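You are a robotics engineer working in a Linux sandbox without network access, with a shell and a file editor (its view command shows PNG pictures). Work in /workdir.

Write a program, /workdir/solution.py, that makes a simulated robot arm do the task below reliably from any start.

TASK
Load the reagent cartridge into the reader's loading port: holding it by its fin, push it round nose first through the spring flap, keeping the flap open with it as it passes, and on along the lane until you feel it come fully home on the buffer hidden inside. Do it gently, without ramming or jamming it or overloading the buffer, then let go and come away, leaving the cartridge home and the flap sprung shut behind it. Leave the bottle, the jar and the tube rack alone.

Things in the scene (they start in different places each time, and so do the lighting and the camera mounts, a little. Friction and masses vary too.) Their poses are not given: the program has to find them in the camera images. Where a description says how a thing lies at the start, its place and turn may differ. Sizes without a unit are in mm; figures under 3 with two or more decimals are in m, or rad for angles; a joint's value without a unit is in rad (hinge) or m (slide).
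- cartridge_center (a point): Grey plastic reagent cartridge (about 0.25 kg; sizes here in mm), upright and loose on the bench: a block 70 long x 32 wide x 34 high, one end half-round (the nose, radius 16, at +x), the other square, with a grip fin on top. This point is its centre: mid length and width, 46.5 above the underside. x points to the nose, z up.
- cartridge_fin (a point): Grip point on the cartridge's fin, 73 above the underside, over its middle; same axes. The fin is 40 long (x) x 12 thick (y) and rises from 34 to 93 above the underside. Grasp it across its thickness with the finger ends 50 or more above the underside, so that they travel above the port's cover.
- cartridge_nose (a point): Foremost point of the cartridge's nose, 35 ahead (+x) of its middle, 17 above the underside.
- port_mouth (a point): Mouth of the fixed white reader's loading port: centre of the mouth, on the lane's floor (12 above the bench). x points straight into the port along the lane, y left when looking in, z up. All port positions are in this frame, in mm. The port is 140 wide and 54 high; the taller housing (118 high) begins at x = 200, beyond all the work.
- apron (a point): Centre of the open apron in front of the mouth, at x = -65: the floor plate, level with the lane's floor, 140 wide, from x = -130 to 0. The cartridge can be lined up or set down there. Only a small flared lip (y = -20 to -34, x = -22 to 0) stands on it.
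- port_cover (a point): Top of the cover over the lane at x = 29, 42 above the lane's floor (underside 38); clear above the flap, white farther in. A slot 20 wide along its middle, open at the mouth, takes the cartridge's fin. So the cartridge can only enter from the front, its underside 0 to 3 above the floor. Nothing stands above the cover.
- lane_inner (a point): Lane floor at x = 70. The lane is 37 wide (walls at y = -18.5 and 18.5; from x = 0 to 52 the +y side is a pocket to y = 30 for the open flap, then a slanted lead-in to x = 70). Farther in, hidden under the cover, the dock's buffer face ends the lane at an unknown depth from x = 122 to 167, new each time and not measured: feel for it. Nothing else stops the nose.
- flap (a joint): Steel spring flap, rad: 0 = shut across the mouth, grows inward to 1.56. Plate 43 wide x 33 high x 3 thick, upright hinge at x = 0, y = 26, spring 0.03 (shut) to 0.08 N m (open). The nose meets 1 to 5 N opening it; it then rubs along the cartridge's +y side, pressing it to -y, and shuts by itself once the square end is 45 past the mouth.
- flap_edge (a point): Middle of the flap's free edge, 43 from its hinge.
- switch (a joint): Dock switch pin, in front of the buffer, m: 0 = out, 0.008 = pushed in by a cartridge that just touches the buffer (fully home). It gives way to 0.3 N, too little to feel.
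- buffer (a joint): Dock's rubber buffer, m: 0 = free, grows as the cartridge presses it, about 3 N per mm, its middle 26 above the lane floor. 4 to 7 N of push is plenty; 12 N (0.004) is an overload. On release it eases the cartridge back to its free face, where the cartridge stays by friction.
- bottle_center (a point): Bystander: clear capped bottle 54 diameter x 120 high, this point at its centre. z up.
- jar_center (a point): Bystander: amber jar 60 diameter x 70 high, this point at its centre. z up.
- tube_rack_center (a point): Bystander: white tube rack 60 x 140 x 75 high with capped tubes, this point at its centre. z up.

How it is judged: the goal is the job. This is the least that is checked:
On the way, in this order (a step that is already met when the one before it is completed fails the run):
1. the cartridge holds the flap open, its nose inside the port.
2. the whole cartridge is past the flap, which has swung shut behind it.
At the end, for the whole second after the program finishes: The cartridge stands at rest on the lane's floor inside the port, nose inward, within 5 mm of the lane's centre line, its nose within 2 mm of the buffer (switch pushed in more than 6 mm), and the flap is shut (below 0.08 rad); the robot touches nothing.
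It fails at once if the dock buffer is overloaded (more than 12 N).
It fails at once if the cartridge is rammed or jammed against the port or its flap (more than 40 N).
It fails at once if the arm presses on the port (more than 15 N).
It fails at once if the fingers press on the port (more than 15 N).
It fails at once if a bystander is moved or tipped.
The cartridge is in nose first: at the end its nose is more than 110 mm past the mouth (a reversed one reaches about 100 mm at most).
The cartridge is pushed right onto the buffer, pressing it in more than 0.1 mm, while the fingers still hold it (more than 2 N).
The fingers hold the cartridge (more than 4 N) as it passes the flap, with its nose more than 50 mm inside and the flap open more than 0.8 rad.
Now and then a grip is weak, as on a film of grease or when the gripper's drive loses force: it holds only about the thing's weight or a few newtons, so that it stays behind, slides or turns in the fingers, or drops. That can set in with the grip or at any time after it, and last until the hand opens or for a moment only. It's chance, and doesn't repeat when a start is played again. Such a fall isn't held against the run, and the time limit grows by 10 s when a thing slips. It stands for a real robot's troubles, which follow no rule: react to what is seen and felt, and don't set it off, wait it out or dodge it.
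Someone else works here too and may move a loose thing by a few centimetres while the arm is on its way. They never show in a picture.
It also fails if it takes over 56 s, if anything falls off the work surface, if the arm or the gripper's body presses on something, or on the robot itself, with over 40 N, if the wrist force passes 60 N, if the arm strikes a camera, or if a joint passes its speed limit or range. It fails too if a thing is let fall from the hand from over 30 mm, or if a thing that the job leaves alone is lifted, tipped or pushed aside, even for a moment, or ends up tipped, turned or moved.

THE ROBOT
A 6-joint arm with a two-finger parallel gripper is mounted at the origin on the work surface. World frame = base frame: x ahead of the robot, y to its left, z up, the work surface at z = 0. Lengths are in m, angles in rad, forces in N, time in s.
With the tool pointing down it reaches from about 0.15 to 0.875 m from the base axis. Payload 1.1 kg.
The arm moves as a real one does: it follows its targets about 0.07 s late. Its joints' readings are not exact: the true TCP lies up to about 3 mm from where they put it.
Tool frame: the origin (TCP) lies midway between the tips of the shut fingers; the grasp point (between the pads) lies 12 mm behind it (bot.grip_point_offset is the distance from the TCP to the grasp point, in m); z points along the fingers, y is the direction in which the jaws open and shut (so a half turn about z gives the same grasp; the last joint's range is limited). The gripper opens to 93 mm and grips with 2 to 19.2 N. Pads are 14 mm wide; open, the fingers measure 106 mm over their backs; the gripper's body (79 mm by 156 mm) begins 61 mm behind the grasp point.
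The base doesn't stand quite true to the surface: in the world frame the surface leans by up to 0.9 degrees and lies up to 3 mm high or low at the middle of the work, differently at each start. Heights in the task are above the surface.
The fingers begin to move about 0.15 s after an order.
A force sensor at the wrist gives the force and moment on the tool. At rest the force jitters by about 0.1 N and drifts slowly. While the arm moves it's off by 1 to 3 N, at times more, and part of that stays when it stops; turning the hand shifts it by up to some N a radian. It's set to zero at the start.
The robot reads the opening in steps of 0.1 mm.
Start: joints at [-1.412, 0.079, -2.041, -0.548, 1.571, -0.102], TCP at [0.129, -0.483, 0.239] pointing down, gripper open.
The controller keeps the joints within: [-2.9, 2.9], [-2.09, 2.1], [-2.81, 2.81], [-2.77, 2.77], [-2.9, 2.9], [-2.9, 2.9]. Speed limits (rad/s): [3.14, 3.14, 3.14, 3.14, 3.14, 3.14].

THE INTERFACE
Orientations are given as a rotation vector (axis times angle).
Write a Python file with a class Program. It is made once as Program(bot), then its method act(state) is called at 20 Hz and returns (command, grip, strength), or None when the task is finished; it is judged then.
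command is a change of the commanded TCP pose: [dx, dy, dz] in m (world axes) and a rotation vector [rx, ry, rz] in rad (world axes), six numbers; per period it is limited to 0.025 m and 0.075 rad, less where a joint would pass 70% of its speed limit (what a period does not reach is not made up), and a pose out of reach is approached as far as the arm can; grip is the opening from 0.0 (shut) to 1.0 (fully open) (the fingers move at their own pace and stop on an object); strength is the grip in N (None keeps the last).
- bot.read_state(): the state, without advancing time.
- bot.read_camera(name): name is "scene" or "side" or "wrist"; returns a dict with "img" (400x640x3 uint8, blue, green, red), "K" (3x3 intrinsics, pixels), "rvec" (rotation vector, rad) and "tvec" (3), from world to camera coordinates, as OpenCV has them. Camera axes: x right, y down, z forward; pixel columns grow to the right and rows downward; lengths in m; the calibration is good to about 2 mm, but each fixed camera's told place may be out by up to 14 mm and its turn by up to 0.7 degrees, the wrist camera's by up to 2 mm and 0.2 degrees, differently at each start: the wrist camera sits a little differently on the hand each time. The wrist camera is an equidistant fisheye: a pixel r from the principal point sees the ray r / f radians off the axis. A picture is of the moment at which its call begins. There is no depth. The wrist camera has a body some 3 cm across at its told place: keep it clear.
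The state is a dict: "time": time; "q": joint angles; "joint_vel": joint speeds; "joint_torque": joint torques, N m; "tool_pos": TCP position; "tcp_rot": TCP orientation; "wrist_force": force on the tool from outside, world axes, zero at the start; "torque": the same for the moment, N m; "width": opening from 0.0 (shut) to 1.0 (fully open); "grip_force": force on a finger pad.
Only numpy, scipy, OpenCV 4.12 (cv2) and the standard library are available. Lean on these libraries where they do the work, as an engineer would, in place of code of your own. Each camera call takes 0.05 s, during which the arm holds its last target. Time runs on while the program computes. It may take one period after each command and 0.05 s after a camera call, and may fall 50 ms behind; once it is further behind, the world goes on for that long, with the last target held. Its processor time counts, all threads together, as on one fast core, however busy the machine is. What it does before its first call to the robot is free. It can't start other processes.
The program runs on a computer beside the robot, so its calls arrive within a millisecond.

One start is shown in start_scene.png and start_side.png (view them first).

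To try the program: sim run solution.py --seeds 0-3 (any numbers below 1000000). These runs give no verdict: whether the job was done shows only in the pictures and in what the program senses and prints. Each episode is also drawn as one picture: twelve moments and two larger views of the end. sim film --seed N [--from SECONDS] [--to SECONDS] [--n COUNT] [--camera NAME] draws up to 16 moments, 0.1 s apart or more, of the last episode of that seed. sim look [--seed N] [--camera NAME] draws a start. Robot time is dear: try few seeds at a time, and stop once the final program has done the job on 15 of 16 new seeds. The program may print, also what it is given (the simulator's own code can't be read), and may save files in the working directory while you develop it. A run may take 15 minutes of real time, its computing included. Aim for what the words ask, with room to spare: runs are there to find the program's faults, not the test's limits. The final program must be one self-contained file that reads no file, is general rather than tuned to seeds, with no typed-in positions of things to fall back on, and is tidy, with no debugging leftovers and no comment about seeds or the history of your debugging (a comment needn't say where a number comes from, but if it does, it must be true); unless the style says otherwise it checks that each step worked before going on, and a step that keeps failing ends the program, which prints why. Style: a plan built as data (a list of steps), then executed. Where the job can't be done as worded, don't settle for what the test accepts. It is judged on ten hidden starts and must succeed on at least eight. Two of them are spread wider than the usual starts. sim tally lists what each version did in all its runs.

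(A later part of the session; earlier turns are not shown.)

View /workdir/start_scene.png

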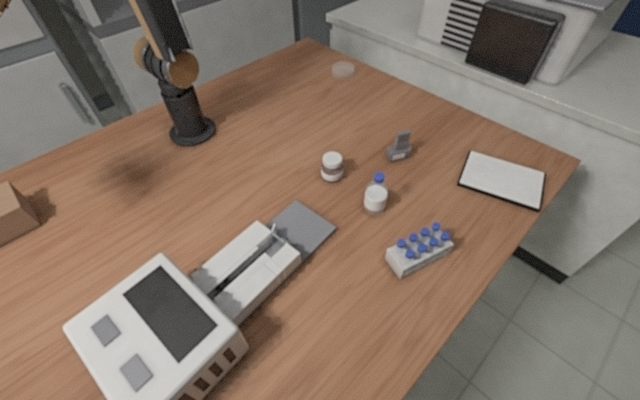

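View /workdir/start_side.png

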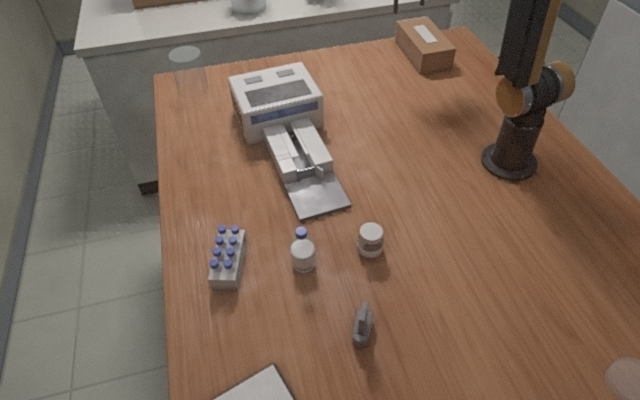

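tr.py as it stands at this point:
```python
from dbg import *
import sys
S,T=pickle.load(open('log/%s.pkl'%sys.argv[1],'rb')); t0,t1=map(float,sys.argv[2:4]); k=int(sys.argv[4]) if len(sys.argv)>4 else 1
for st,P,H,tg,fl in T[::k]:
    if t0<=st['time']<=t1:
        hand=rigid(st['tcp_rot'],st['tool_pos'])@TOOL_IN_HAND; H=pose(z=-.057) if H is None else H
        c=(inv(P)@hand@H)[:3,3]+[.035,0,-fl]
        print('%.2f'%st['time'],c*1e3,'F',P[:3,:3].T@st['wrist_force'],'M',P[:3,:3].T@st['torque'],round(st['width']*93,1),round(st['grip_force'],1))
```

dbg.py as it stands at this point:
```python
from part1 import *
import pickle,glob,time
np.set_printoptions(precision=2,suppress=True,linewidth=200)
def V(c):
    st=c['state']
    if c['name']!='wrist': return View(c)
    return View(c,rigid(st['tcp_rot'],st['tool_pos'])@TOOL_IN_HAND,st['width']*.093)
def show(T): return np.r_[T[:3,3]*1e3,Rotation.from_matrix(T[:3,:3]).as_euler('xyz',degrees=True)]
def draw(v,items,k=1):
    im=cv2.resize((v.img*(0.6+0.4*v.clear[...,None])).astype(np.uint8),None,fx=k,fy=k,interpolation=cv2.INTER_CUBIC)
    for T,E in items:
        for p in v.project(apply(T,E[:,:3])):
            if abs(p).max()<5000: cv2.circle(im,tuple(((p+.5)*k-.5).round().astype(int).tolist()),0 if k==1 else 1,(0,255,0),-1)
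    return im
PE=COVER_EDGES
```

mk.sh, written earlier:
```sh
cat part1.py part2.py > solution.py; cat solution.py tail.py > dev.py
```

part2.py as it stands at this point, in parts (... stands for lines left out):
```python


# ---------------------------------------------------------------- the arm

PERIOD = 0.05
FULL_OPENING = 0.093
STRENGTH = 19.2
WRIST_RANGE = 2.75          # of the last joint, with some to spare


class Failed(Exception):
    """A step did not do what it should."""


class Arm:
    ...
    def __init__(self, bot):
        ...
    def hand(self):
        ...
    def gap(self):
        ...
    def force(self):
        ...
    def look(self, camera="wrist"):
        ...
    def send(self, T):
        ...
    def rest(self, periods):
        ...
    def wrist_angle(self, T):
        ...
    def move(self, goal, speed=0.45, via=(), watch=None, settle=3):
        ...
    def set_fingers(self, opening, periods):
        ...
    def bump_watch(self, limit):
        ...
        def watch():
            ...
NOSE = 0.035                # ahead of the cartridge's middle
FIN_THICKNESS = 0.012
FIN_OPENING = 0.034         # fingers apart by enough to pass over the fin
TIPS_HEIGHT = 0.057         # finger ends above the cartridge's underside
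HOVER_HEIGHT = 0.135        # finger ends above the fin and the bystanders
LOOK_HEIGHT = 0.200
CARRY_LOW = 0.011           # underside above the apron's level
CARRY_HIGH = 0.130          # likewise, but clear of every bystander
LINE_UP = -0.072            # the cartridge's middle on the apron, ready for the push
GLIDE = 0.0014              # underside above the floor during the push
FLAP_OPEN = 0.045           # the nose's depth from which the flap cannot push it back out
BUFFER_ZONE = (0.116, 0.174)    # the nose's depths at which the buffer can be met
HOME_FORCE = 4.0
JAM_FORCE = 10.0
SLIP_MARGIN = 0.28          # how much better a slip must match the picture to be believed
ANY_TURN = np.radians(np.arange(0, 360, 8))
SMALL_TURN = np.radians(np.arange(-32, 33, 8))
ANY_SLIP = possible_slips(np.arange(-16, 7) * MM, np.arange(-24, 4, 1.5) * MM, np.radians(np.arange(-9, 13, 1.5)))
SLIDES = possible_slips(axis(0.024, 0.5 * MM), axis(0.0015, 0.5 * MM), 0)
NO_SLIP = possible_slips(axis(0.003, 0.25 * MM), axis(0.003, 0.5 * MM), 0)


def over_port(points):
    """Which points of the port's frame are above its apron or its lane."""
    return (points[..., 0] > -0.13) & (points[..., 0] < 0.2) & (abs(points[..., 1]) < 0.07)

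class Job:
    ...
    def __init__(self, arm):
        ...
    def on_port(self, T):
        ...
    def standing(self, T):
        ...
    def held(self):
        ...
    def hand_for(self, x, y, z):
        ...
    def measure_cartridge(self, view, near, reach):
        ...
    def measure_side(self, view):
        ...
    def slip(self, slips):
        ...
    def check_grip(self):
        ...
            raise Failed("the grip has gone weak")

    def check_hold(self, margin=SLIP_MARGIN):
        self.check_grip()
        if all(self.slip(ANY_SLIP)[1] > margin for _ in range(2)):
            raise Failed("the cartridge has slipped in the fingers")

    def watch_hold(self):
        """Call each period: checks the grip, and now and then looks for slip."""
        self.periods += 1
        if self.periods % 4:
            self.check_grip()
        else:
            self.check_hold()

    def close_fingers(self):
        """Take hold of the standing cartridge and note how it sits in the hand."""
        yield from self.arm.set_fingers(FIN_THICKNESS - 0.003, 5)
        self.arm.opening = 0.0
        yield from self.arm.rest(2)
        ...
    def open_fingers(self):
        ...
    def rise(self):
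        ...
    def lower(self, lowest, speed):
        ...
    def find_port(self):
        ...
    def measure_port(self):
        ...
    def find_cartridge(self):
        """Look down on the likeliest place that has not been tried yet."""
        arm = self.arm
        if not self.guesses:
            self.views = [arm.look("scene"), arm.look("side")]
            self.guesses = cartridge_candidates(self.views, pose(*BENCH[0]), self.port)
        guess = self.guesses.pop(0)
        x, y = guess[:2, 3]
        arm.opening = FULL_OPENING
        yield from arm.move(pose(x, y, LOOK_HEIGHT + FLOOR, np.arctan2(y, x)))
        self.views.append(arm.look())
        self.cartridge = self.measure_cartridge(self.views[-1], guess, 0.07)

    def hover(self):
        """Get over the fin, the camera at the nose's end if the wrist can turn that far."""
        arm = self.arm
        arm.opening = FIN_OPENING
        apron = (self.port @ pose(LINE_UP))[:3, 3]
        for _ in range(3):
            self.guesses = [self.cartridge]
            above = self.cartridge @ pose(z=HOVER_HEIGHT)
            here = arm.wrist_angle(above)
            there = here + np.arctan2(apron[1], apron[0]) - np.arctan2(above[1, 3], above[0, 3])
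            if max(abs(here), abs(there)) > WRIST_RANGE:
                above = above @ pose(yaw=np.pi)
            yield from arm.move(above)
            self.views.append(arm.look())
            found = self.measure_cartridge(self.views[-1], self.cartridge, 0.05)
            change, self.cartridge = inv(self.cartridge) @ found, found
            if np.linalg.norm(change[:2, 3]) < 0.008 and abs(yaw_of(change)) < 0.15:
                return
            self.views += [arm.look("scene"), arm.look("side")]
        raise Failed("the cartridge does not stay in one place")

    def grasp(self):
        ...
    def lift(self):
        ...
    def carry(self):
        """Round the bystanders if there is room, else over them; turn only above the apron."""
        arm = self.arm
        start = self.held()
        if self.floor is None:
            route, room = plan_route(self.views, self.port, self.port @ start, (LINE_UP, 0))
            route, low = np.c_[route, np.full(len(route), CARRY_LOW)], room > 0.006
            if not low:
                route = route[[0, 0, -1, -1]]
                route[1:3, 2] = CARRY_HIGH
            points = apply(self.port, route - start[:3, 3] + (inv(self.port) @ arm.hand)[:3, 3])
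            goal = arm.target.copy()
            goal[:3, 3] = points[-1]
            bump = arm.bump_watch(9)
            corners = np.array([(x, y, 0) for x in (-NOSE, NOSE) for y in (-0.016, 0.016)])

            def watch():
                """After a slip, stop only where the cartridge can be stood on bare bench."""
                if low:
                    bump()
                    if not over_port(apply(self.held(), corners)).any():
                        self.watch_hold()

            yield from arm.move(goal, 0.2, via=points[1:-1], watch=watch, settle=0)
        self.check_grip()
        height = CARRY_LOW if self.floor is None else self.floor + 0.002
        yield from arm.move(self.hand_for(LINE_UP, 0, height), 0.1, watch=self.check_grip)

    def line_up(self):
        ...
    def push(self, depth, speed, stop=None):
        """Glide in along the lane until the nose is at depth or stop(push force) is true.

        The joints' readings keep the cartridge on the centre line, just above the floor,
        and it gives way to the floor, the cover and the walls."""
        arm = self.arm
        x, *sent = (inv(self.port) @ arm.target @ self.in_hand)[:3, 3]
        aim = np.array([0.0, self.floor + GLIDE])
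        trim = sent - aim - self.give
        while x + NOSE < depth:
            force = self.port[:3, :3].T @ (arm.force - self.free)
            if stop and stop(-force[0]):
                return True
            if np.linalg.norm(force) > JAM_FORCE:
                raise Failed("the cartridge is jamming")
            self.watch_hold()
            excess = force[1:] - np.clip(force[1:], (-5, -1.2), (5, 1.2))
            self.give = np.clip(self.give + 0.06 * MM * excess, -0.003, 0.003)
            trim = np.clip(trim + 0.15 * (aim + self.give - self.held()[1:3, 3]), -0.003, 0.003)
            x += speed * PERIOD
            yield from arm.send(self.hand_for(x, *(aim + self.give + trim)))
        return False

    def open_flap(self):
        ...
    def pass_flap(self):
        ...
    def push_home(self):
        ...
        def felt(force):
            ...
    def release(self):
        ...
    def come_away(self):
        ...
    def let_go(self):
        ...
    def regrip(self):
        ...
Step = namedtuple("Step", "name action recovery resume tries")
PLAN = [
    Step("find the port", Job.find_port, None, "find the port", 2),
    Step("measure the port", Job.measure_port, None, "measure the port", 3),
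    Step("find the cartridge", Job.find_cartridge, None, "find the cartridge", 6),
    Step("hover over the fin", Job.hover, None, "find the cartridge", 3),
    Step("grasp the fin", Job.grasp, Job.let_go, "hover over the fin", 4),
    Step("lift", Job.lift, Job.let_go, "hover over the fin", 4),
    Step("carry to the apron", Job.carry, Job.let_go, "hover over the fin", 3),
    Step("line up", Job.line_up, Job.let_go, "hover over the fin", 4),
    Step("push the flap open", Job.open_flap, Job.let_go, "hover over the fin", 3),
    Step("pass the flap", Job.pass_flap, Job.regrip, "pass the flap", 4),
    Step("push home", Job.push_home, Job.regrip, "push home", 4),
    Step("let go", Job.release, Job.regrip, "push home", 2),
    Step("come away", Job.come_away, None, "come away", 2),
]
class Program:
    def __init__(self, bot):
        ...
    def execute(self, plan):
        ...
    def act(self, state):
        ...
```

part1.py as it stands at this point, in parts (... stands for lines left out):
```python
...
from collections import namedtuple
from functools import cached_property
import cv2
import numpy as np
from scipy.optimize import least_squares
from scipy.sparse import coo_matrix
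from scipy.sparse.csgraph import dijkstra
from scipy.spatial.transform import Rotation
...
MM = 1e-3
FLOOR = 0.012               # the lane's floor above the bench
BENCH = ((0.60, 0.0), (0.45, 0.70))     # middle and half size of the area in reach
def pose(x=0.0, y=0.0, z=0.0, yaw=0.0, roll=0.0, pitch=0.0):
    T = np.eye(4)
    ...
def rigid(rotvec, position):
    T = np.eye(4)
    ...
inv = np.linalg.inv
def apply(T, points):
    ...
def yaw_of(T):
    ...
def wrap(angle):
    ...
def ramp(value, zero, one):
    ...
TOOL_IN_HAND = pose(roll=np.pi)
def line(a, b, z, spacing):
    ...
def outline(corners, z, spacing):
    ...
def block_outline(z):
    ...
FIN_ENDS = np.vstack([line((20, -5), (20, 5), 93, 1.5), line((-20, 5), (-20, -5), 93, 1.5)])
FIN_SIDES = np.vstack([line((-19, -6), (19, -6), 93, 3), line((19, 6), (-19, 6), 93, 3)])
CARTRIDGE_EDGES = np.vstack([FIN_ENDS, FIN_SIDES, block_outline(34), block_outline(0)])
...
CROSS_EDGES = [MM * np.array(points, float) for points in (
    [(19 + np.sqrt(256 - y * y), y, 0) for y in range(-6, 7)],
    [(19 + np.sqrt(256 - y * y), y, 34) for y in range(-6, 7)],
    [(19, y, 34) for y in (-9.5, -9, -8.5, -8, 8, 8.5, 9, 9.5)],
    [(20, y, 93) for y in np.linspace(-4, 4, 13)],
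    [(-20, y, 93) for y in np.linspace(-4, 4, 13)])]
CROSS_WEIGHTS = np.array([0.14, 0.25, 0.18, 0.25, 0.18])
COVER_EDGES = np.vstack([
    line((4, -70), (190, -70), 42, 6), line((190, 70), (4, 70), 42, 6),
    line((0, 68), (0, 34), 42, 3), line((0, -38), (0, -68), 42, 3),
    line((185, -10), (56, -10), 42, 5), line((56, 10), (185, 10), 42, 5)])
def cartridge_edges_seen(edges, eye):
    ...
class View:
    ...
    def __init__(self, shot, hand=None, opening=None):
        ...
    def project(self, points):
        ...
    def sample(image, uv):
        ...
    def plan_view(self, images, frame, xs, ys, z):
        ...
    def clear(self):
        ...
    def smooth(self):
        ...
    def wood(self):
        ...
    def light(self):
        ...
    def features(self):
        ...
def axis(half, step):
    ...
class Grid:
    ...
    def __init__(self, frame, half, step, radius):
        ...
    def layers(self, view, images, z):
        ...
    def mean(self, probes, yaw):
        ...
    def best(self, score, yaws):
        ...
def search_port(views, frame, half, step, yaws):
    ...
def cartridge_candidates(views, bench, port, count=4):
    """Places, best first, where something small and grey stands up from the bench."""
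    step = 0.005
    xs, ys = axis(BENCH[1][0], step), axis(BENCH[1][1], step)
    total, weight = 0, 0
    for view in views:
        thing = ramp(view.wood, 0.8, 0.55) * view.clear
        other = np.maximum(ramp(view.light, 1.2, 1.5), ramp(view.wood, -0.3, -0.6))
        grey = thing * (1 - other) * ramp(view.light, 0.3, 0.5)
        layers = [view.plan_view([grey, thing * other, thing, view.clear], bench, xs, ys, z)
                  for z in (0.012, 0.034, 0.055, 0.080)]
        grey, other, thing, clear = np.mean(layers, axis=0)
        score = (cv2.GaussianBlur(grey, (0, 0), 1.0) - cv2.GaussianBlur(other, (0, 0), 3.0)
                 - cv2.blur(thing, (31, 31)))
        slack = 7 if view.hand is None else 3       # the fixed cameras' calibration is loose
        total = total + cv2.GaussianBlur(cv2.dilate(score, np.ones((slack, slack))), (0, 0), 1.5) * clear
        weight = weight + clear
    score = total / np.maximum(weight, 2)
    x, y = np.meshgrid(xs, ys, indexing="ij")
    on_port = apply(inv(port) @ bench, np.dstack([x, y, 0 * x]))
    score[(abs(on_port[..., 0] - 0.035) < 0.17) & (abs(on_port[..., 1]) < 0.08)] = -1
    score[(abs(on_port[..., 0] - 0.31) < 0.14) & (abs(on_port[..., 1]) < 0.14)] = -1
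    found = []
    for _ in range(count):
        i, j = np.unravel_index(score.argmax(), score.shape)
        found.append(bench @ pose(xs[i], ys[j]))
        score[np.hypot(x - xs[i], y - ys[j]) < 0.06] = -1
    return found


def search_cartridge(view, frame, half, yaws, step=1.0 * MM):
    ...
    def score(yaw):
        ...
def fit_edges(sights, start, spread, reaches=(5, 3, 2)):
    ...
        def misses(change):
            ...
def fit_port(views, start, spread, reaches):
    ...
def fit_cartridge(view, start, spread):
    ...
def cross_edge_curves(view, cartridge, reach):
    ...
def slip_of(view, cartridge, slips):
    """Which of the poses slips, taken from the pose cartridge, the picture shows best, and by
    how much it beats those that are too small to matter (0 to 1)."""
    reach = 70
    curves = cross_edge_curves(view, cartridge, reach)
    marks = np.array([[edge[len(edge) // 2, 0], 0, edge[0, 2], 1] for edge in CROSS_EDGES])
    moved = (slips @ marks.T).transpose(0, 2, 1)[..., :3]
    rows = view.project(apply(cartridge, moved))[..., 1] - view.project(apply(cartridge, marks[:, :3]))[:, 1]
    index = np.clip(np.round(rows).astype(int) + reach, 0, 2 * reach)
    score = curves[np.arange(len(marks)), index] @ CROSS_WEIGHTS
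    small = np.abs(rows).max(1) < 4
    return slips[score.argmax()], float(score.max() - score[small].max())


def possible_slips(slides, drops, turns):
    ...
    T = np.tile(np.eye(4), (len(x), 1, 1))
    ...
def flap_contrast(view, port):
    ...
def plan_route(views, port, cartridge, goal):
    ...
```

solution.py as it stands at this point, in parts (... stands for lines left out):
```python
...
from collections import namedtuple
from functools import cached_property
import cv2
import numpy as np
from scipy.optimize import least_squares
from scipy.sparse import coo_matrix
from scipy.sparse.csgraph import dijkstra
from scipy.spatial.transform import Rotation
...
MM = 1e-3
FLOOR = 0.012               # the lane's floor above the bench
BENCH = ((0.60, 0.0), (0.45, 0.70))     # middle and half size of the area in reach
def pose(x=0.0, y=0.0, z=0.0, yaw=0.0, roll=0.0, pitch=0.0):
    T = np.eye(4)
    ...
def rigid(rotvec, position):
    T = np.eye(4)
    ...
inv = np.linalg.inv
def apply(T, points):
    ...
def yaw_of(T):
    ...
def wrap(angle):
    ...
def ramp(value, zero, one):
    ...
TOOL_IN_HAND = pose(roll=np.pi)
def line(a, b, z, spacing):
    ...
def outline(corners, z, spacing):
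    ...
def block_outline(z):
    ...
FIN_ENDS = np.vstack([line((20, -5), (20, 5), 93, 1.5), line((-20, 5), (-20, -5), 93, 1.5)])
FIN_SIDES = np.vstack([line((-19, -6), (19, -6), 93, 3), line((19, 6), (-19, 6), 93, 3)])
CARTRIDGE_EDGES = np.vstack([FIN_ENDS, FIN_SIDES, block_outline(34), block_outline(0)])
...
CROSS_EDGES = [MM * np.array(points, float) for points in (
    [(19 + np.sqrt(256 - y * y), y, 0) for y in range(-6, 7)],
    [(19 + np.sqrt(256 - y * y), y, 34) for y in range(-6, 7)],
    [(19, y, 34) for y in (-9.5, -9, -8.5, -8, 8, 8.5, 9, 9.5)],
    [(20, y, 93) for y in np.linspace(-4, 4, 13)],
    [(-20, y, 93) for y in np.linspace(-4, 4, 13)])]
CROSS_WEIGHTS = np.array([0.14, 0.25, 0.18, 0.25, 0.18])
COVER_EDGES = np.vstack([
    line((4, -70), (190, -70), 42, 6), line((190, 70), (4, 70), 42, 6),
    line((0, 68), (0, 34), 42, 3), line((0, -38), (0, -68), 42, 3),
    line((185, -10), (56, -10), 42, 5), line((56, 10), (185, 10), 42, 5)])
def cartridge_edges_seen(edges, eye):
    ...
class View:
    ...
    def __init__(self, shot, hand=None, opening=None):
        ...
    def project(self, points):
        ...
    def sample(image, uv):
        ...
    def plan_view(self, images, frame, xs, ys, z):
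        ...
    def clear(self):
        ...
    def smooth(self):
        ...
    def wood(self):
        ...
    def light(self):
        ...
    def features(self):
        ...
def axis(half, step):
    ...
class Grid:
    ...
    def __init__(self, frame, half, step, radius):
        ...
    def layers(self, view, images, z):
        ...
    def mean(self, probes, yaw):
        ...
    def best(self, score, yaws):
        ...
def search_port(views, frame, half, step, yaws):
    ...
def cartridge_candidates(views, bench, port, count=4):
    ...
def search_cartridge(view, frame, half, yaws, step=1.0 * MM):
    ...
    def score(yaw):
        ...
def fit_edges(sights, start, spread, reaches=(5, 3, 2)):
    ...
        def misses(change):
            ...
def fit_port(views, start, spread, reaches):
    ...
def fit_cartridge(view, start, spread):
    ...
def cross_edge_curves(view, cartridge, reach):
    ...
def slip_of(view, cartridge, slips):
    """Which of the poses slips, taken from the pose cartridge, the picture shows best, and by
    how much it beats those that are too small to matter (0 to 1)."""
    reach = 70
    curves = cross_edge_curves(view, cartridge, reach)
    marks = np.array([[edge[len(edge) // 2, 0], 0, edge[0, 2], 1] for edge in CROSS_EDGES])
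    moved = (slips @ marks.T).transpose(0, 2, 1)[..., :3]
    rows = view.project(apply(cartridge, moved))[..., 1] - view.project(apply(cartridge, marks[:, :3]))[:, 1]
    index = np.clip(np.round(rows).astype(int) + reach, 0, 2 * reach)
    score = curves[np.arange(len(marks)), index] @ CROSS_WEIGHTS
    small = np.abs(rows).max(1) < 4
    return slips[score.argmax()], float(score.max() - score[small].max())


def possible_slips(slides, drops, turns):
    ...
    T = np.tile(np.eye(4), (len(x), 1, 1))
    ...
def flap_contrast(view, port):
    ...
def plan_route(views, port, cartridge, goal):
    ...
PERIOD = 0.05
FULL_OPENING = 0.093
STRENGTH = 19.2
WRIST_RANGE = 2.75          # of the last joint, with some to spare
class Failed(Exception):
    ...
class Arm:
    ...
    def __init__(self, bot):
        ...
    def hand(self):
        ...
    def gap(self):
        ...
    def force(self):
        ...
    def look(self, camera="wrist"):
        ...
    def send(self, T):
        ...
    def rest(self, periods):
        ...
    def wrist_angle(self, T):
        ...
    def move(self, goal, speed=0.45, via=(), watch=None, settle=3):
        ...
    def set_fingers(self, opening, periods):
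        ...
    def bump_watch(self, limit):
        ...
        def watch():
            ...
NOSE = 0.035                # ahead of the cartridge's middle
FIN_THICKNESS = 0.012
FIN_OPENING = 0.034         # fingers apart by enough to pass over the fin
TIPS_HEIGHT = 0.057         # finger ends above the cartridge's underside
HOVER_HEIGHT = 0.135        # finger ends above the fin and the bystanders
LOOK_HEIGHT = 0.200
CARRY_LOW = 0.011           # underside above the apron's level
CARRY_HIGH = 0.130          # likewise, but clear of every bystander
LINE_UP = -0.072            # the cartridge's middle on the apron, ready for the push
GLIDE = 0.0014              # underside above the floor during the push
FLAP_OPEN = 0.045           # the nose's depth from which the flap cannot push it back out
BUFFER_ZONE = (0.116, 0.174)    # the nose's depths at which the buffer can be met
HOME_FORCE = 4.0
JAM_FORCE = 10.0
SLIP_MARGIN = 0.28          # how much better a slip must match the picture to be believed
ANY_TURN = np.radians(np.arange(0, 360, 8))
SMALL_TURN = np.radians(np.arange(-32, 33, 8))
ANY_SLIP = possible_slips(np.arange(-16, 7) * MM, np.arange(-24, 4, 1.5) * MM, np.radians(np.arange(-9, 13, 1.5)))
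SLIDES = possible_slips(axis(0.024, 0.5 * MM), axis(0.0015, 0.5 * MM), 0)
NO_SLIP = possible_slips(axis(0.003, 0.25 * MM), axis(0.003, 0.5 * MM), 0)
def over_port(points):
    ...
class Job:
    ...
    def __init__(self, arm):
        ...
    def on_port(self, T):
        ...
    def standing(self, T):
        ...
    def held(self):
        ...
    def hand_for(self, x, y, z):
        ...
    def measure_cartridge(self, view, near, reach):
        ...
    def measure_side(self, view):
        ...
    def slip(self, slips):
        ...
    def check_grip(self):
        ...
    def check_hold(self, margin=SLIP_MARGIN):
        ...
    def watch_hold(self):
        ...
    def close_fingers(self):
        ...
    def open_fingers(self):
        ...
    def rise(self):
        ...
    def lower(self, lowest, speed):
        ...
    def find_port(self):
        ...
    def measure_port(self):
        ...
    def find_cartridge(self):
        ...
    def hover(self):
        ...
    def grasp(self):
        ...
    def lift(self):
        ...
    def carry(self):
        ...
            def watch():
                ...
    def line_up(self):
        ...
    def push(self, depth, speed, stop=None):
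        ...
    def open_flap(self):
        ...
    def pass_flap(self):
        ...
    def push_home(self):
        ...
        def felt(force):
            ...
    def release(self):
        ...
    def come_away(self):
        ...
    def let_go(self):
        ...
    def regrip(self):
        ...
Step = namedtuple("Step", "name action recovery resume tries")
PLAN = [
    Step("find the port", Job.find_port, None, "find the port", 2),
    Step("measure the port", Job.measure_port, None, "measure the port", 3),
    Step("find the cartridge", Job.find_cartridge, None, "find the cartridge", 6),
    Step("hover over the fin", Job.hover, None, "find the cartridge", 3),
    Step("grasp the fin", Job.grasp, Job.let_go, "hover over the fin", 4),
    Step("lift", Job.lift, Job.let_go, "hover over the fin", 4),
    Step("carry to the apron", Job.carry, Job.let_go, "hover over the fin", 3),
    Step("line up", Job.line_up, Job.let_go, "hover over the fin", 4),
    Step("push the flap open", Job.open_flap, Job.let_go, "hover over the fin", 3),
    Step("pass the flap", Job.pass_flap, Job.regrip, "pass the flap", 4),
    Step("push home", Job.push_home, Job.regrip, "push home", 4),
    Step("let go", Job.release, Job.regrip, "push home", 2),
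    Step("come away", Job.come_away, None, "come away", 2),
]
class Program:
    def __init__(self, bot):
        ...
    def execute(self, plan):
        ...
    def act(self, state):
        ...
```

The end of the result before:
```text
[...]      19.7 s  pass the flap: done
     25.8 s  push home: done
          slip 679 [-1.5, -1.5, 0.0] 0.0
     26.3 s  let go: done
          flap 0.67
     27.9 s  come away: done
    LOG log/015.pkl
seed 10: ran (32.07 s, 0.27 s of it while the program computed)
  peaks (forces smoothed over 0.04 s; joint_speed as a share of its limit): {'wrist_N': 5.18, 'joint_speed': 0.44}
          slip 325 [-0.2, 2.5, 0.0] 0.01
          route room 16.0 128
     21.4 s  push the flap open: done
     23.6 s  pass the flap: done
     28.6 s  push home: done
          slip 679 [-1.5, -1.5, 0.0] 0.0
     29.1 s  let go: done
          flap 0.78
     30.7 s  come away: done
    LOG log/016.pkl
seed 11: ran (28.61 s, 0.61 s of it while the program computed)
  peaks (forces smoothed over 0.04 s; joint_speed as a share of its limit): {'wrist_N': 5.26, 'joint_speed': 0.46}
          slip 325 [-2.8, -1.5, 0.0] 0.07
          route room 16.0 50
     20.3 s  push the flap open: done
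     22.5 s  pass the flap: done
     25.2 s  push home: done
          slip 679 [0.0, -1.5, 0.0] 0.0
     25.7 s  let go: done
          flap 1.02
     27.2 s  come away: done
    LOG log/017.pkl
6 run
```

```bash
cd /workdir; sed -i 's/NO_SLIP = possible_slips(axis(0.003, 0.25 \* MM)/NO_SLIP = possible_slips(axis(0.0045, 0.25 * MM)/' part2.py; sh mk.sh; cat > inj.py <<'E'

_Q = Program
class Program(_Q):
    on = None; done = False
    def act(s, st):
        j = s.job; real = dict(st)
        if s.on is not None: st = dict(st, grip_force=19., width=min(st['width'], .128)); s.spy_fake = True
        r = super().act(st)
        if r is None: return r
        if j.holding and s.on is None and not s.done and j.mark is not None:
            h = j.held(); nose = h[0, 3] + .035
            if eval(WHEN): s.on = st['time']; print('      INJECT', round(s.on, 2), KIND)
        if s.on is not None:
            if s.arm.opening > 0 or st['time'] - s.on > DUR: s.on = None; s.done = True
            else: return r[0], (0 if KIND == 'weak' else .0128 / .093), 2.0
        return r
_rs = Spy.read_state
def _fake(s):
    st = _rs(s)
    return dict(st, grip_force=19., width=min(st['width'], .128)) if getattr(s.prog, 'on', None) is not None or getattr(s.prog,'done',0) and s.prog.job.holding and st['width']>.1 else st
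Spy.read_state = _fake
E
mk(){ (cat dev.py; echo "WHEN='$2'; KIND='$3'; DUR=$4"; cat inj.py) > inj_$1.py; }
mk A 'j.floor is not None and nose>.06' loose 99
mk B 'j.floor is not None and nose>.118' weak 99
mk C 'j.floor is not None and nose>-.02' weak 99
mk D 'j.floor is None and h[2,3]>.005 and np.linalg.norm((j.port@h-j.cartridge)[:2,3])>.05' loose 99
F='search_|fit_|drawn|printed'
for p in A:1 B:3 C:5 D:11; do echo == $p; sim run inj_${p%:*}.py --seeds ${p#*:} | grep -v -E "$F" | sed -n '1,2p;/INJECT/,$p'; done; sim run dev.py --seeds 12 | grep -v drawn
```

```text
== A:1
seed 1: ran (29.38 s, 0.18 s of it while the program computed)
  peaks (forces smoothed over 0.04 s; joint_speed as a share of its limit): {'wrist_N': 5.36, 'joint_speed': 0.44}
          INJECT 18.23 loose
          slip 6555 [-6.0, 1.5, 1.5] 0.41
          slip 6555 [-8.0, 1.5, 1.5] 0.55
     19.4 s  pass the flap: the cartridge has slipped in the fingers
          slip 679 [-10.0, -0.5, 0.0] 0.49
          slip 679 [-1.0, 1.5, 0.0] 0.04
          slip 679 [0.0, 1.5, 0.0] 0.0
          slip 481 [-0.2, 1.5, 0.0] 0.0
     22.1 s  pass the flap: done
     26.0 s  push home: done
          slip 679 [-2.5, 1.0, 0.0] 0.15
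     26.5 s  let go: done
          flap 0.53
     28.0 s  come away: done
    LOG log/018.pkl
1 run
== B:3
seed 3: ran (28.38 s, 0.18 s of it while the program computed)
  peaks (forces smoothed over 0.04 s; joint_speed as a share of its limit): {'wrist_N': 6.5, 'joint_speed': 0.48}; upsets: ['cartridge was moved 25 mm at 3.0 s']
          INJECT 19.57 weak
          slip 6555 [-2.0, -4.5, 3.0] 0.31
     21.5 s  push home: the cartridge has slipped, and may only be wedged
          slip 679 [-8.5, -1.5, 0.0] 0.37
          slip 679 [-2.5, -1.5, 0.0] 0.09
          slip 679 [-0.5, -1.0, 0.0] 0.0
          slip 481 [-2.0, -3.0, 0.0] 0.0
     25.0 s  push home: done
          slip 679 [-1.5, -1.5, 0.0] 0.0
     25.5 s  let go: done
          flap 0.58
     27.0 s  come away: done
    LOG log/019.pkl
1 run
== C:5
seed 5: ran (33.22 s, 0.28 s of it while the program computed)
  peaks (forces smoothed over 0.04 s; joint_speed as a share of its limit): {'wrist_N': 5.25, 'joint_speed': 0.44}
          INJECT 15.42 weak
          slip 6555 [-1.0, -1.5, 6.0] 0.35
          slip 6555 [-1.0, -1.5, 6.0] 0.49
     16.8 s  push the flap open: the cartridge has slipped in the fingers
     18.4 s  hover over the fin: done
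          slip 481 [-1.5, -2.0, 0.0] 0.0
     20.2 s  grasp the fin: done
     21.2 s  lift: done
     21.4 s  carry to the apron: done
     22.1 s  line up: done
     25.4 s  push the flap open: done
     27.6 s  pass the flap: done
     29.9 s  push home: done
          slip 679 [-1.0, 0.0, 0.0] 0.0
     30.4 s  let go: done
          flap 0.79
     31.9 s  come away: done
    LOG log/020.pkl
1 run
== D:11
seed 11: ran (31.22 s, 0.23 s of it while the program computed)
  peaks (forces smoothed over 0.04 s; joint_speed as a share of its limit): {'wrist_N': 5.22, 'joint_speed': 0.7}
          INJECT 9.96 loose
          slip 6555 [-15.0, -1.5, 0.0] 0.44
          slip 6555 [-16.0, -3.0, 0.0] 0.25
     14.3 s  carry to the apron: done
          slip 6555 [-16.0, -12.0, -7.5] 0.2
     16.6 s  line up: the apron was not felt under the cartridge
     17.9 s  hover over the fin: no upright cartridge is to be seen there
     19.7 s  find the cartridge: no upright cartridge is to be seen there
     21.3 s  find the cartridge: the arm did not get where it was sent
     24.1 s  find the cartridge: no upright cartridge is to be seen there
     26.9 s  find the cartridge: the arm did not get where it was sent
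     28.3 s  find the cartridge: the arm did not get where it was sent
     29.9 s  find the cartridge: the arm did not get where it was sent
    Giving up: 'find the cartridge' keeps failing.
    LOG log/021.pkl
1 run
seed 12: ran (34.33 s, 0.18 s of it while the program computed)
  peaks (forces smoothed over 0.04 s; joint_speed as a share of its limit): {'wrist_N': 5.46, 'joint_speed': 0.45}
  printed:
          search_port [616.0, -112.0, 12.0, 0.0, 0.0, -100.0] 0.48
      0.1 s  find the port: done
          search_port [613.6, -108.5, 12.0, 0.0, 0.0, -100.0] 0.18
          fit_port [610.2, -112.5, 17.7, 0.0, -0.0, -100.7] 1.0
          fit_port [610.3, -112.3, 17.1, 0.3, -0.4, -100.7] 1.0
      2.7 s  measure the port: done
          search_cartridge [506.0, 280.0, 1.7, 0.3, 0.4, 168.0] 0.87
          search_cartridge [505.0, 280.2, 1.7, 0.4, 0.3, 170.0] 0.87
          search_cartridge [506.0, 280.0, 1.7, -0.4, -0.3, -8.0] 0.79
          fit_cartridge [505.2, 279.5, 0.2, 0.4, 0.3, 169.9] 0.84
      5.0 s  find the cartridge: done
          search_cartridge [503.4, 278.3, 1.7, 0.4, 0.3, 169.9] 0.86
          search_cartridge [504.6, 279.1, 1.7, 0.4, 0.3, 169.9] 0.87
          search_cartridge [505.6, 278.9, 1.7, -0.4, -0.3, -10.1] 0.72
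          fit_cartridge [504.6, 278.9, -0.4, 0.4, 0.3, 169.4] 0.75
      6.1 s  hover over the fin: done
          search_cartridge [503.6, 279.1, -0.4, 0.4, 0.3, 169.4] 0.88
          fit_cartridge [503.3, 276.8, -1.5, 0.4, 0.5, 169.4] 0.56
          fit_cartridge [503.6, 278.2, -1.5, 0.4, 0.5, 169.4] 0.5
          fit_cartridge [503.5, 278.4, -1.6, 0.4, 0.5, 169.4] 0.53
          slip 481 [-0.8, 0.5, 0.0] 0.0
      8.0 s  grasp the fin: done
      8.8 s  lift: done
          route room 28.0 96
     13.4 s  carry to the apron: done
     13.4 s  line up: the hand has to be turned round on the fin
          search_cartridge [619.3, -41.2, 16.6, 0.3, -0.4, -100.7] 0.72
          search_cartridge [619.3, -41.2, 16.6, 0.3, -0.4, -100.7] 0.72
          fit_cartridge [619.5, -40.9, 13.3, 0.3, -0.4, -100.0] 0.82
     18.0 s  hover over the fin: done
          search_cartridge [619.9, -38.9, 13.3, 0.3, -0.4, -100.0] 0.74
          slip 481 [-0.5, 2.0, 0.0] 0.0
     19.8 s  grasp the fin: done
     20.2 s  lift: done
     20.5 s  carry to the apron: done
          fit_port [610.2, -112.3, 17.2, 0.3, -0.4, -100.7] 0.9
     21.2 s  line up: done
     24.5 s  push the flap open: done
     26.7 s  pass the flap: done
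     30.9 s  push home: done
          slip 679 [-0.5, -1.5, 0.0] 0.0
     31.4 s  let go: done
          flap 0.89
     33.0 s  come away: done
    LOG log/022.pkl
1 run
```

```bash
cd /workdir; sim film --seed 11 --from 9.8 --to 11.3 --n 16 --camera side; python3 tr.py 021 9.7 11.2; cat > t8.py <<'E'
from dbg import *
import sys,inspect
exec(inspect.getsource(slip_of).replace('float(score.max() - score[small].max())','float(score.max() - score[small].max()),score[small].max()'))
SL=possible_slips(np.arange(-16, 7) * MM, np.arange(-24, 4, 1.5) * MM, np.radians(np.arange(-9, 13, 1.5)))
for f in sys.argv[1:]:
    S,T=pickle.load(open(f,'rb')); o=[]
    for c in S:
        if c['name']=='wrist' and c.get('mark') is not None and abs(c['state']['width']*93-12)<2:
            v=V(c); o.append(slip_of(v,v.hand@c['mark'],SL)[1:])
    o=np.array(o); print(f,len(o),'margin',np.sort(o[:,0])[-4:],'null',np.sort(o[:,1])[:4],np.median(o[:,1]).round(2))
    if '021' in f: print(o.T)
E
python3 t8.py log/01[2-9].pkl log/02*.pkl
```

```text
picture: /workdir/pics/part_0_11.png
9.71 [-216.67   -4.99   11.4 ] F [-2.96 -0.52 -2.96] M [-0.01  0.08 -0.02] 11.9 19.2
9.76 [-208.44   -5.17   11.31] F [-3.44 -1.18 -2.5 ] M [-0.01  0.07 -0.02] 11.9 19.2
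9.86 [-194.23   -4.87   11.53] F [-3.08 -0.92 -1.42] M [-0.01  0.08 -0.02] 11.9 19.2
9.91 [-188.44   -4.67   11.73] F [-3.15 -0.79 -2.09] M [ 0.02  0.13 -0.03] 11.9 19.2
9.96 [-179.69   -4.93   11.56] F [-3.19 -0.64 -1.31] M [-0.    0.04 -0.02] 11.9 19.2
10.01 [-169.87   -5.14   11.42] F [-3.13 -0.19 -2.27] M [ 0.02  0.02 -0.02] 11.9 19.0
10.11 [-155.28   -4.82   11.59] F [-3.55  0.31 -2.04] M [ 0.04  0.02 -0.02] 11.9 19.0
10.16 [-149.79   -4.12   12.21] F [-4.05 -0.34  0.82] M [-0.    0.08 -0.02] 11.9 19.0
10.21 [-141.33   -3.73   12.65] F [-2.4  -0.68 -1.61] M [-0.08  0.03 -0.02] 11.9 19.0
10.26 [-132.17   -3.99   12.65] F [-5.07 -0.39  2.88] M [-0.08  0.42 -0.03] 11.9 19.0
10.41 [-117.43   -4.     12.57] F [-5.42 -0.91  1.79] M [-0.05  0.42 -0.01] 11.9 19.0
10.46 [-113.27   -3.66   12.97] F [-7.18 -1.07  4.2 ] M [-0.09  0.57 -0.01] 11.9 19.0
10.51 [-104.75   -3.61   13.13] F [-6.1  -0.55  4.6 ] M [-0.14  0.44 -0.01] 11.9 19.0
10.56 [-94.66  -3.3   13.03] F [-4.72 -0.35  2.68] M [-0.08  0.36 -0.  ] 11.9 19.0
10.61 [-84.51  -2.34  12.64] F [-4.13 -0.99  0.71] M [-0.    0.3  -0.01] 11.9 19.0
10.66 [-74.52  -1.62  11.86] F [-3.83 -0.32 -0.8 ] M [ 0.05  0.26 -0.01] 11.9 19.0
10.71 [-65.32  -1.55  11.16] F [-4.04 -1.02 -1.86] M [ 0.04  0.25 -0.02] 11.9 19.0
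10.76 [-57.36  -1.62  10.89] F [-3.55 -0.74 -1.82] M [ 0.02  0.24 -0.02] 11.9 19.0
10.81 [-50.74  -1.58  10.93] F [-3.6  -1.24 -1.69] M [-0.02  0.24 -0.01] 11.9 19.0
10.86 [-44.95  -1.15  11.21] F [-1.55 -0.61 -0.24] M [-0.01 -0.03 -0.02] 11.9 19.0
10.91 [-40.85  -0.48  11.6 ] F [-2.52 -0.91 -0.4 ] M [-0.01 -0.01 -0.03] 11.9 19.0
10.96 [-38.07   0.05  11.75] F [-2.24 -0.05  0.16] M [-0.01 -0.02 -0.02] 11.9 19.0
11.01 [-36.58   0.3   11.73] F [-2.08 -0.68 -0.26] M [-0.01 -0.01 -0.02] 11.9 19.0
11.06 [-36.24   0.37  11.73] F [-2.01 -0.44  0.11] M [-0.02  0.   -0.02] 11.9 19.0
11.11 [-36.28   0.38  11.74] F [-2.52 -0.93 -0.28] M [-0.01  0.01 -0.02] 11.9 19.0
11.16 [-36.24   0.42  11.74] F [-3.42 -0.76  0.27] M [-0.02  0.01 -0.01] 11.9 19.0
log/012.pkl 37 margin [0. 0. 0. 0.] null [0.83 0.85 0.86 0.88] 0.92
log/013.pkl 41 margin [0.02 0.03 0.04 0.15] null [0.73 0.8  0.82 0.83] 0.92
log/014.pkl 45 margin [0.11 0.11 0.12 0.14] null [0.69 0.73 0.73 0.73] 0.83
log/015.pkl 48 margin [0. 0. 0. 0.] null [0.83 0.84 0.84 0.84] 0.91
log/016.pkl 59 margin [0. 0. 0. 0.] null [0.89 0.9  0.92 0.92] 0.95
log/017.pkl 37 margin [0.09 0.1  0.11 0.12] null [0.74 0.74 0.75 0.75] 0.86
log/018.pkl 49 margin [0.13 0.15 0.41 0.55] null [0.26 0.38 0.62 0.65] 0.81
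log/019.pkl 43 margin [0.   0.   0.11 0.31] null [0.66 0.83 0.84 0.85] 0.95
log/020.pkl 49 margin [0.06 0.09 0.35 0.49] null [0.47 0.56 0.83 0.85] 0.94
log/021.pkl 8 margin [0.2  0.24 0.25 0.44] null [0.29 0.34 0.35 0.55] 0.69
[[0.08 0.11 0.04 0.1  0.44 0.25 0.2  0.24]
 [0.87 0.87 0.86 0.83 0.35 0.55 0.34 0.29]]
log/022.pkl 49 margin [0.09 0.1  0.11 0.14] null [0.63 0.64 0.65 0.65] 0.92
```

View /workdir/pics/part_0_11.png

```bash
cd /workdir; python3 - <<'E'
from dbg import *
S,T=pickle.load(open('log/021.pkl','rb')); W=[c for c in S if c['name']=='wrist' and c['state']['time']>9.9][:8]
print([round(c['state']['time'],2) for c in W]); im=[c['img'][:,100:540] for c in W]
cv2.imwrite('m.png',np.vstack([np.hstack(im[:4]),np.hstack(im[4:8])]))
E
```

View /workdir/m.png

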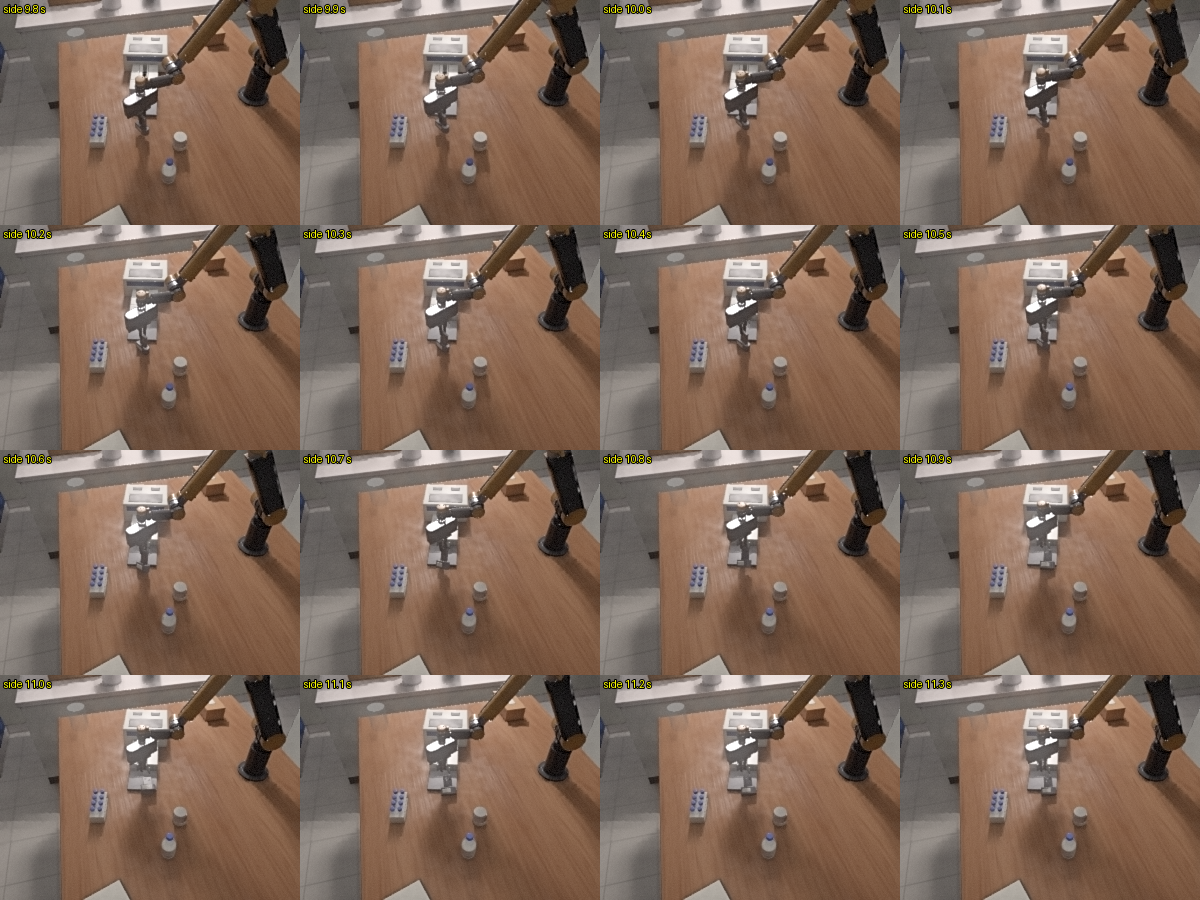

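```text
[10.01, 10.26, 10.31, 14.26, 14.31, 17.86, 19.66, 24.01]
```

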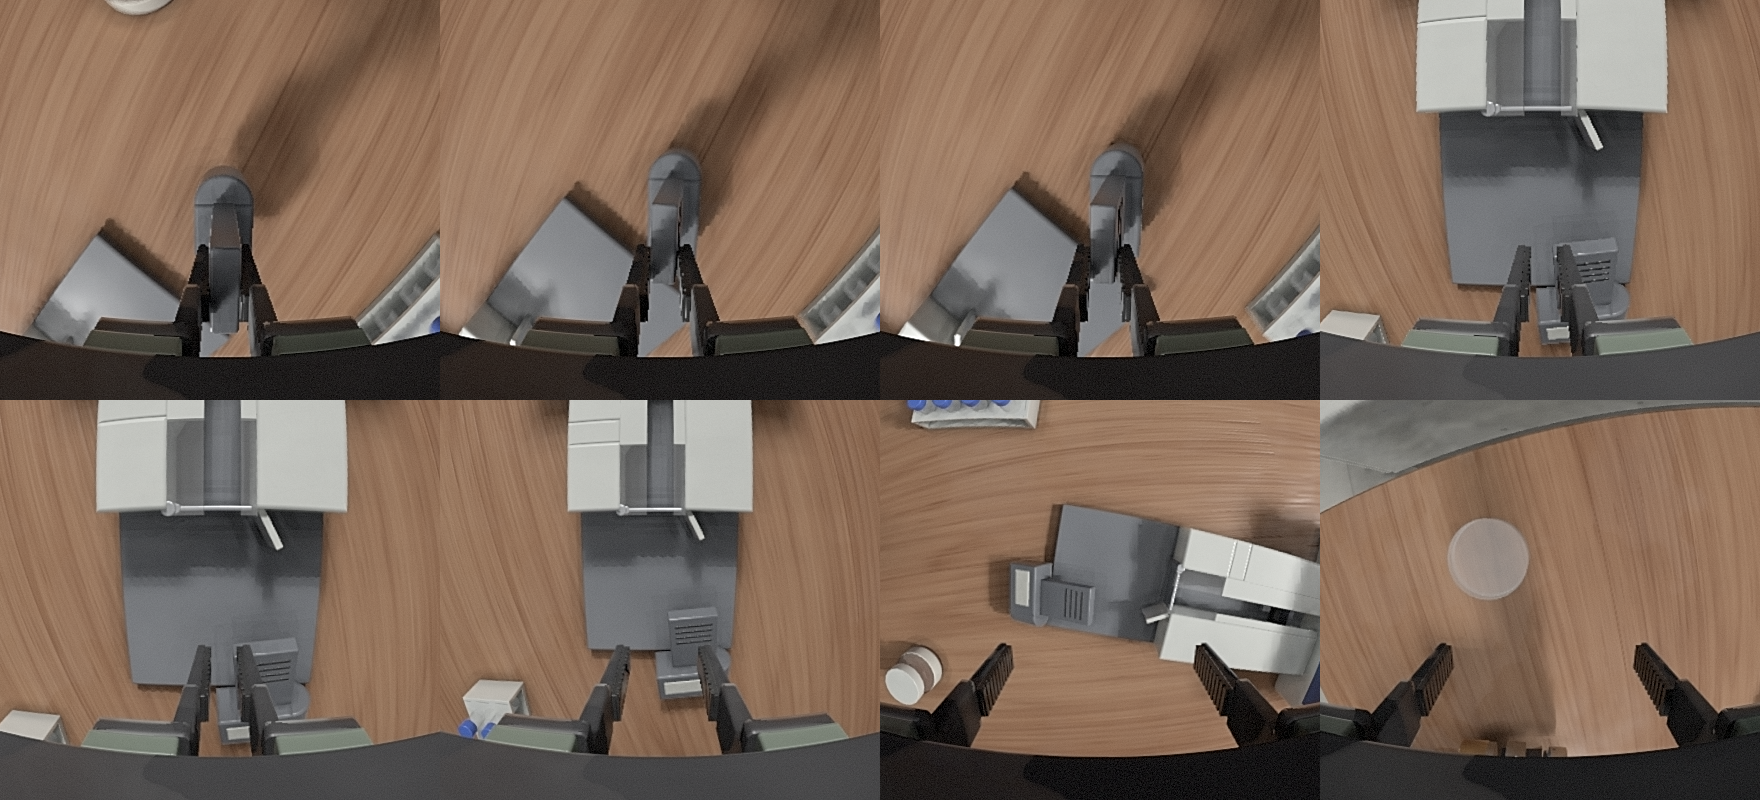

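```bash
cd /workdir; python3 - <<'E'
def rep(a,b):
    global s
    assert a in s,a
    s=s.replace(a,b)
s=open('part1.py').read()
rep('float(score.max() - score[small].max())','float(max(score.max(), 0.76) - score[small].max())')
rep('''how much it beats those that are too small to matter (0 to 1)."""''','''how much it, or else a fair match, beats those that are too small to matter (0 to 1)."""''')
rep('''    found = []
''','''    radius = np.hypot(x + bench[0, 3], y + bench[1, 3])
    score[(radius < 0.22) | (radius > 0.80)] = -1
    found = []
''')
open('part1.py','w').write(s)
s=open('part2.py').read()
rep('''WRIST_RANGE = 2.75          # of the last joint, with some to spare''','''WRIST_RANGE = (-2.7, 2.5)   # of the last joint, with some to spare for a detour''')
rep('''if max(abs(here), abs(there)) > WRIST_RANGE:''','''if min(here, there) < WRIST_RANGE[0] or max(here, there) > WRIST_RANGE[1]:''')
rep('''        x, y = guess[:2, 3]
''','''        x, y = guess[:2, 3] * min(1, 0.72 / np.linalg.norm(guess[:2, 3]))
''')
rep('''    def watch_hold(self):
        """Call each period: checks the grip, and now and then looks for slip."""
        self.periods += 1
        if self.periods % 4:
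            self.check_grip()
        else:
            self.check_hold()
''','''    def watch_hold(self, doubt=False):
        """Call each period: checks the grip, and looks for slip now and then or when in doubt."""
        self.periods += 1
        if doubt or self.periods % 4 == 0:
            self.check_hold()
        else:
            self.check_grip()
''')
rep('''            bump = arm.bump_watch(9)
''','''            bump, hanging = arm.bump_watch(9), arm.force
''')
rep('''                        self.watch_hold()

            yield from arm.move(goal, 0.2,''','''                        self.watch_hold(doubt=(arm.force - hanging)[2] > 1.5)

            yield from arm.move(goal, 0.13 if low else 0.2,''')
open('part2.py','w').write(s)
E
sh mk.sh; cat > fin.py <<'E'
from dbg import *
import sys
ims=[]
for f in sys.argv[1:]:
    S,T=pickle.load(open(f,'rb')); c=S[-1]; v=V(c); P=c['port']
    if c['name']!='wrist': continue
    r=[]
    for st,p,H,tg,fl in T:
        if H is None or st['grip_force']<5: continue
        hand=rigid(st['tcp_rot'],st['tool_pos'])@TOOL_IN_HAND; r.append(((inv(P)@hand@H)[0,3]+.035,(P[:3,:3].T@st['torque'])[1]/.195))
    r=np.array(r); z=r[r[:,0]>.117]; base=np.min(z[:,1]); k=np.where(z[:,1]-base<.8)[0]; k=k[k<z[:,1].argmax()].max()
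    # nose of the cartridge in the last picture, and in the last picture before contact
    def nose(v,x0,z0):
        C=P@pose(x0-.035,0,z0); s,_=slip_of(v,C,possible_slips(axis(.008,.00025),0,0)); return x0+s[0,3]
    t=[c for c in S if c['name']=='wrist' and c['in_hand'] is not None and c['state']['grip_force']>5]
    pre=[(abs((inv(P)@V(c).hand@c['in_hand'])[0,3]+.035-z[k,0]+.002),i) for i,c in enumerate(t)]; c0=t[min(pre)[1]]; h=(inv(P)@V(c0).hand@c0['in_hand'])[0,3]+.035
    bias=nose(V(c0),h,-.0006)-h
    fx=nose(v,z[k,0]+bias,-.002)
    print(f,'contact %.1f  peak %.1f N  final-contact %.1f mm (bias %.1f)'%(z[k,0]*1e3,z[:,1].max()-base,(fx-bias-z[k,0])*1e3,bias*1e3))
    im=v.plan_view([v.img],P,np.arange(.21,-.02,-.0003),np.arange(.02,-.02,-.0003),.030)[0]; ims.append((255*(im/255)**.6).astype(np.uint8))
cv2.imwrite('m.png',np.hstack(ims))
E
python3 fin.py log/01[2-9].pkl log/020.pkl log/022.pkl
```

View /workdir/m.png

```text
log/012.pkl contact 126.1  peak 5.1 N  final-contact 4.5 mm (bias -1.3)
log/013.pkl contact 133.5  peak 5.3 N  final-contact -0.3 mm (bias -0.5)
log/014.pkl contact 135.1  peak 4.9 N  final-contact 1.8 mm (bias 0.5)
log/015.pkl contact 153.7  peak 5.4 N  final-contact -1.3 mm (bias -1.0)
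log/016.pkl contact 144.0  peak 5.0 N  final-contact 3.5 mm (bias 0.0)
log/017.pkl contact 127.3  peak 5.0 N  final-contact -0.5 mm (bias 0.0)
log/018.pkl contact 135.9  peak 5.1 N  final-contact -5.3 mm (bias -2.8)
log/019.pkl contact 126.3  peak 6.0 N  final-contact 3.5 mm (bias -1.0)
log/020.pkl contact 124.0  peak 5.0 N  final-contact 4.2 mm (bias -1.0)
log/022.pkl contact 137.6  peak 5.3 N  final-contact -0.5 mm (bias -1.0)
```

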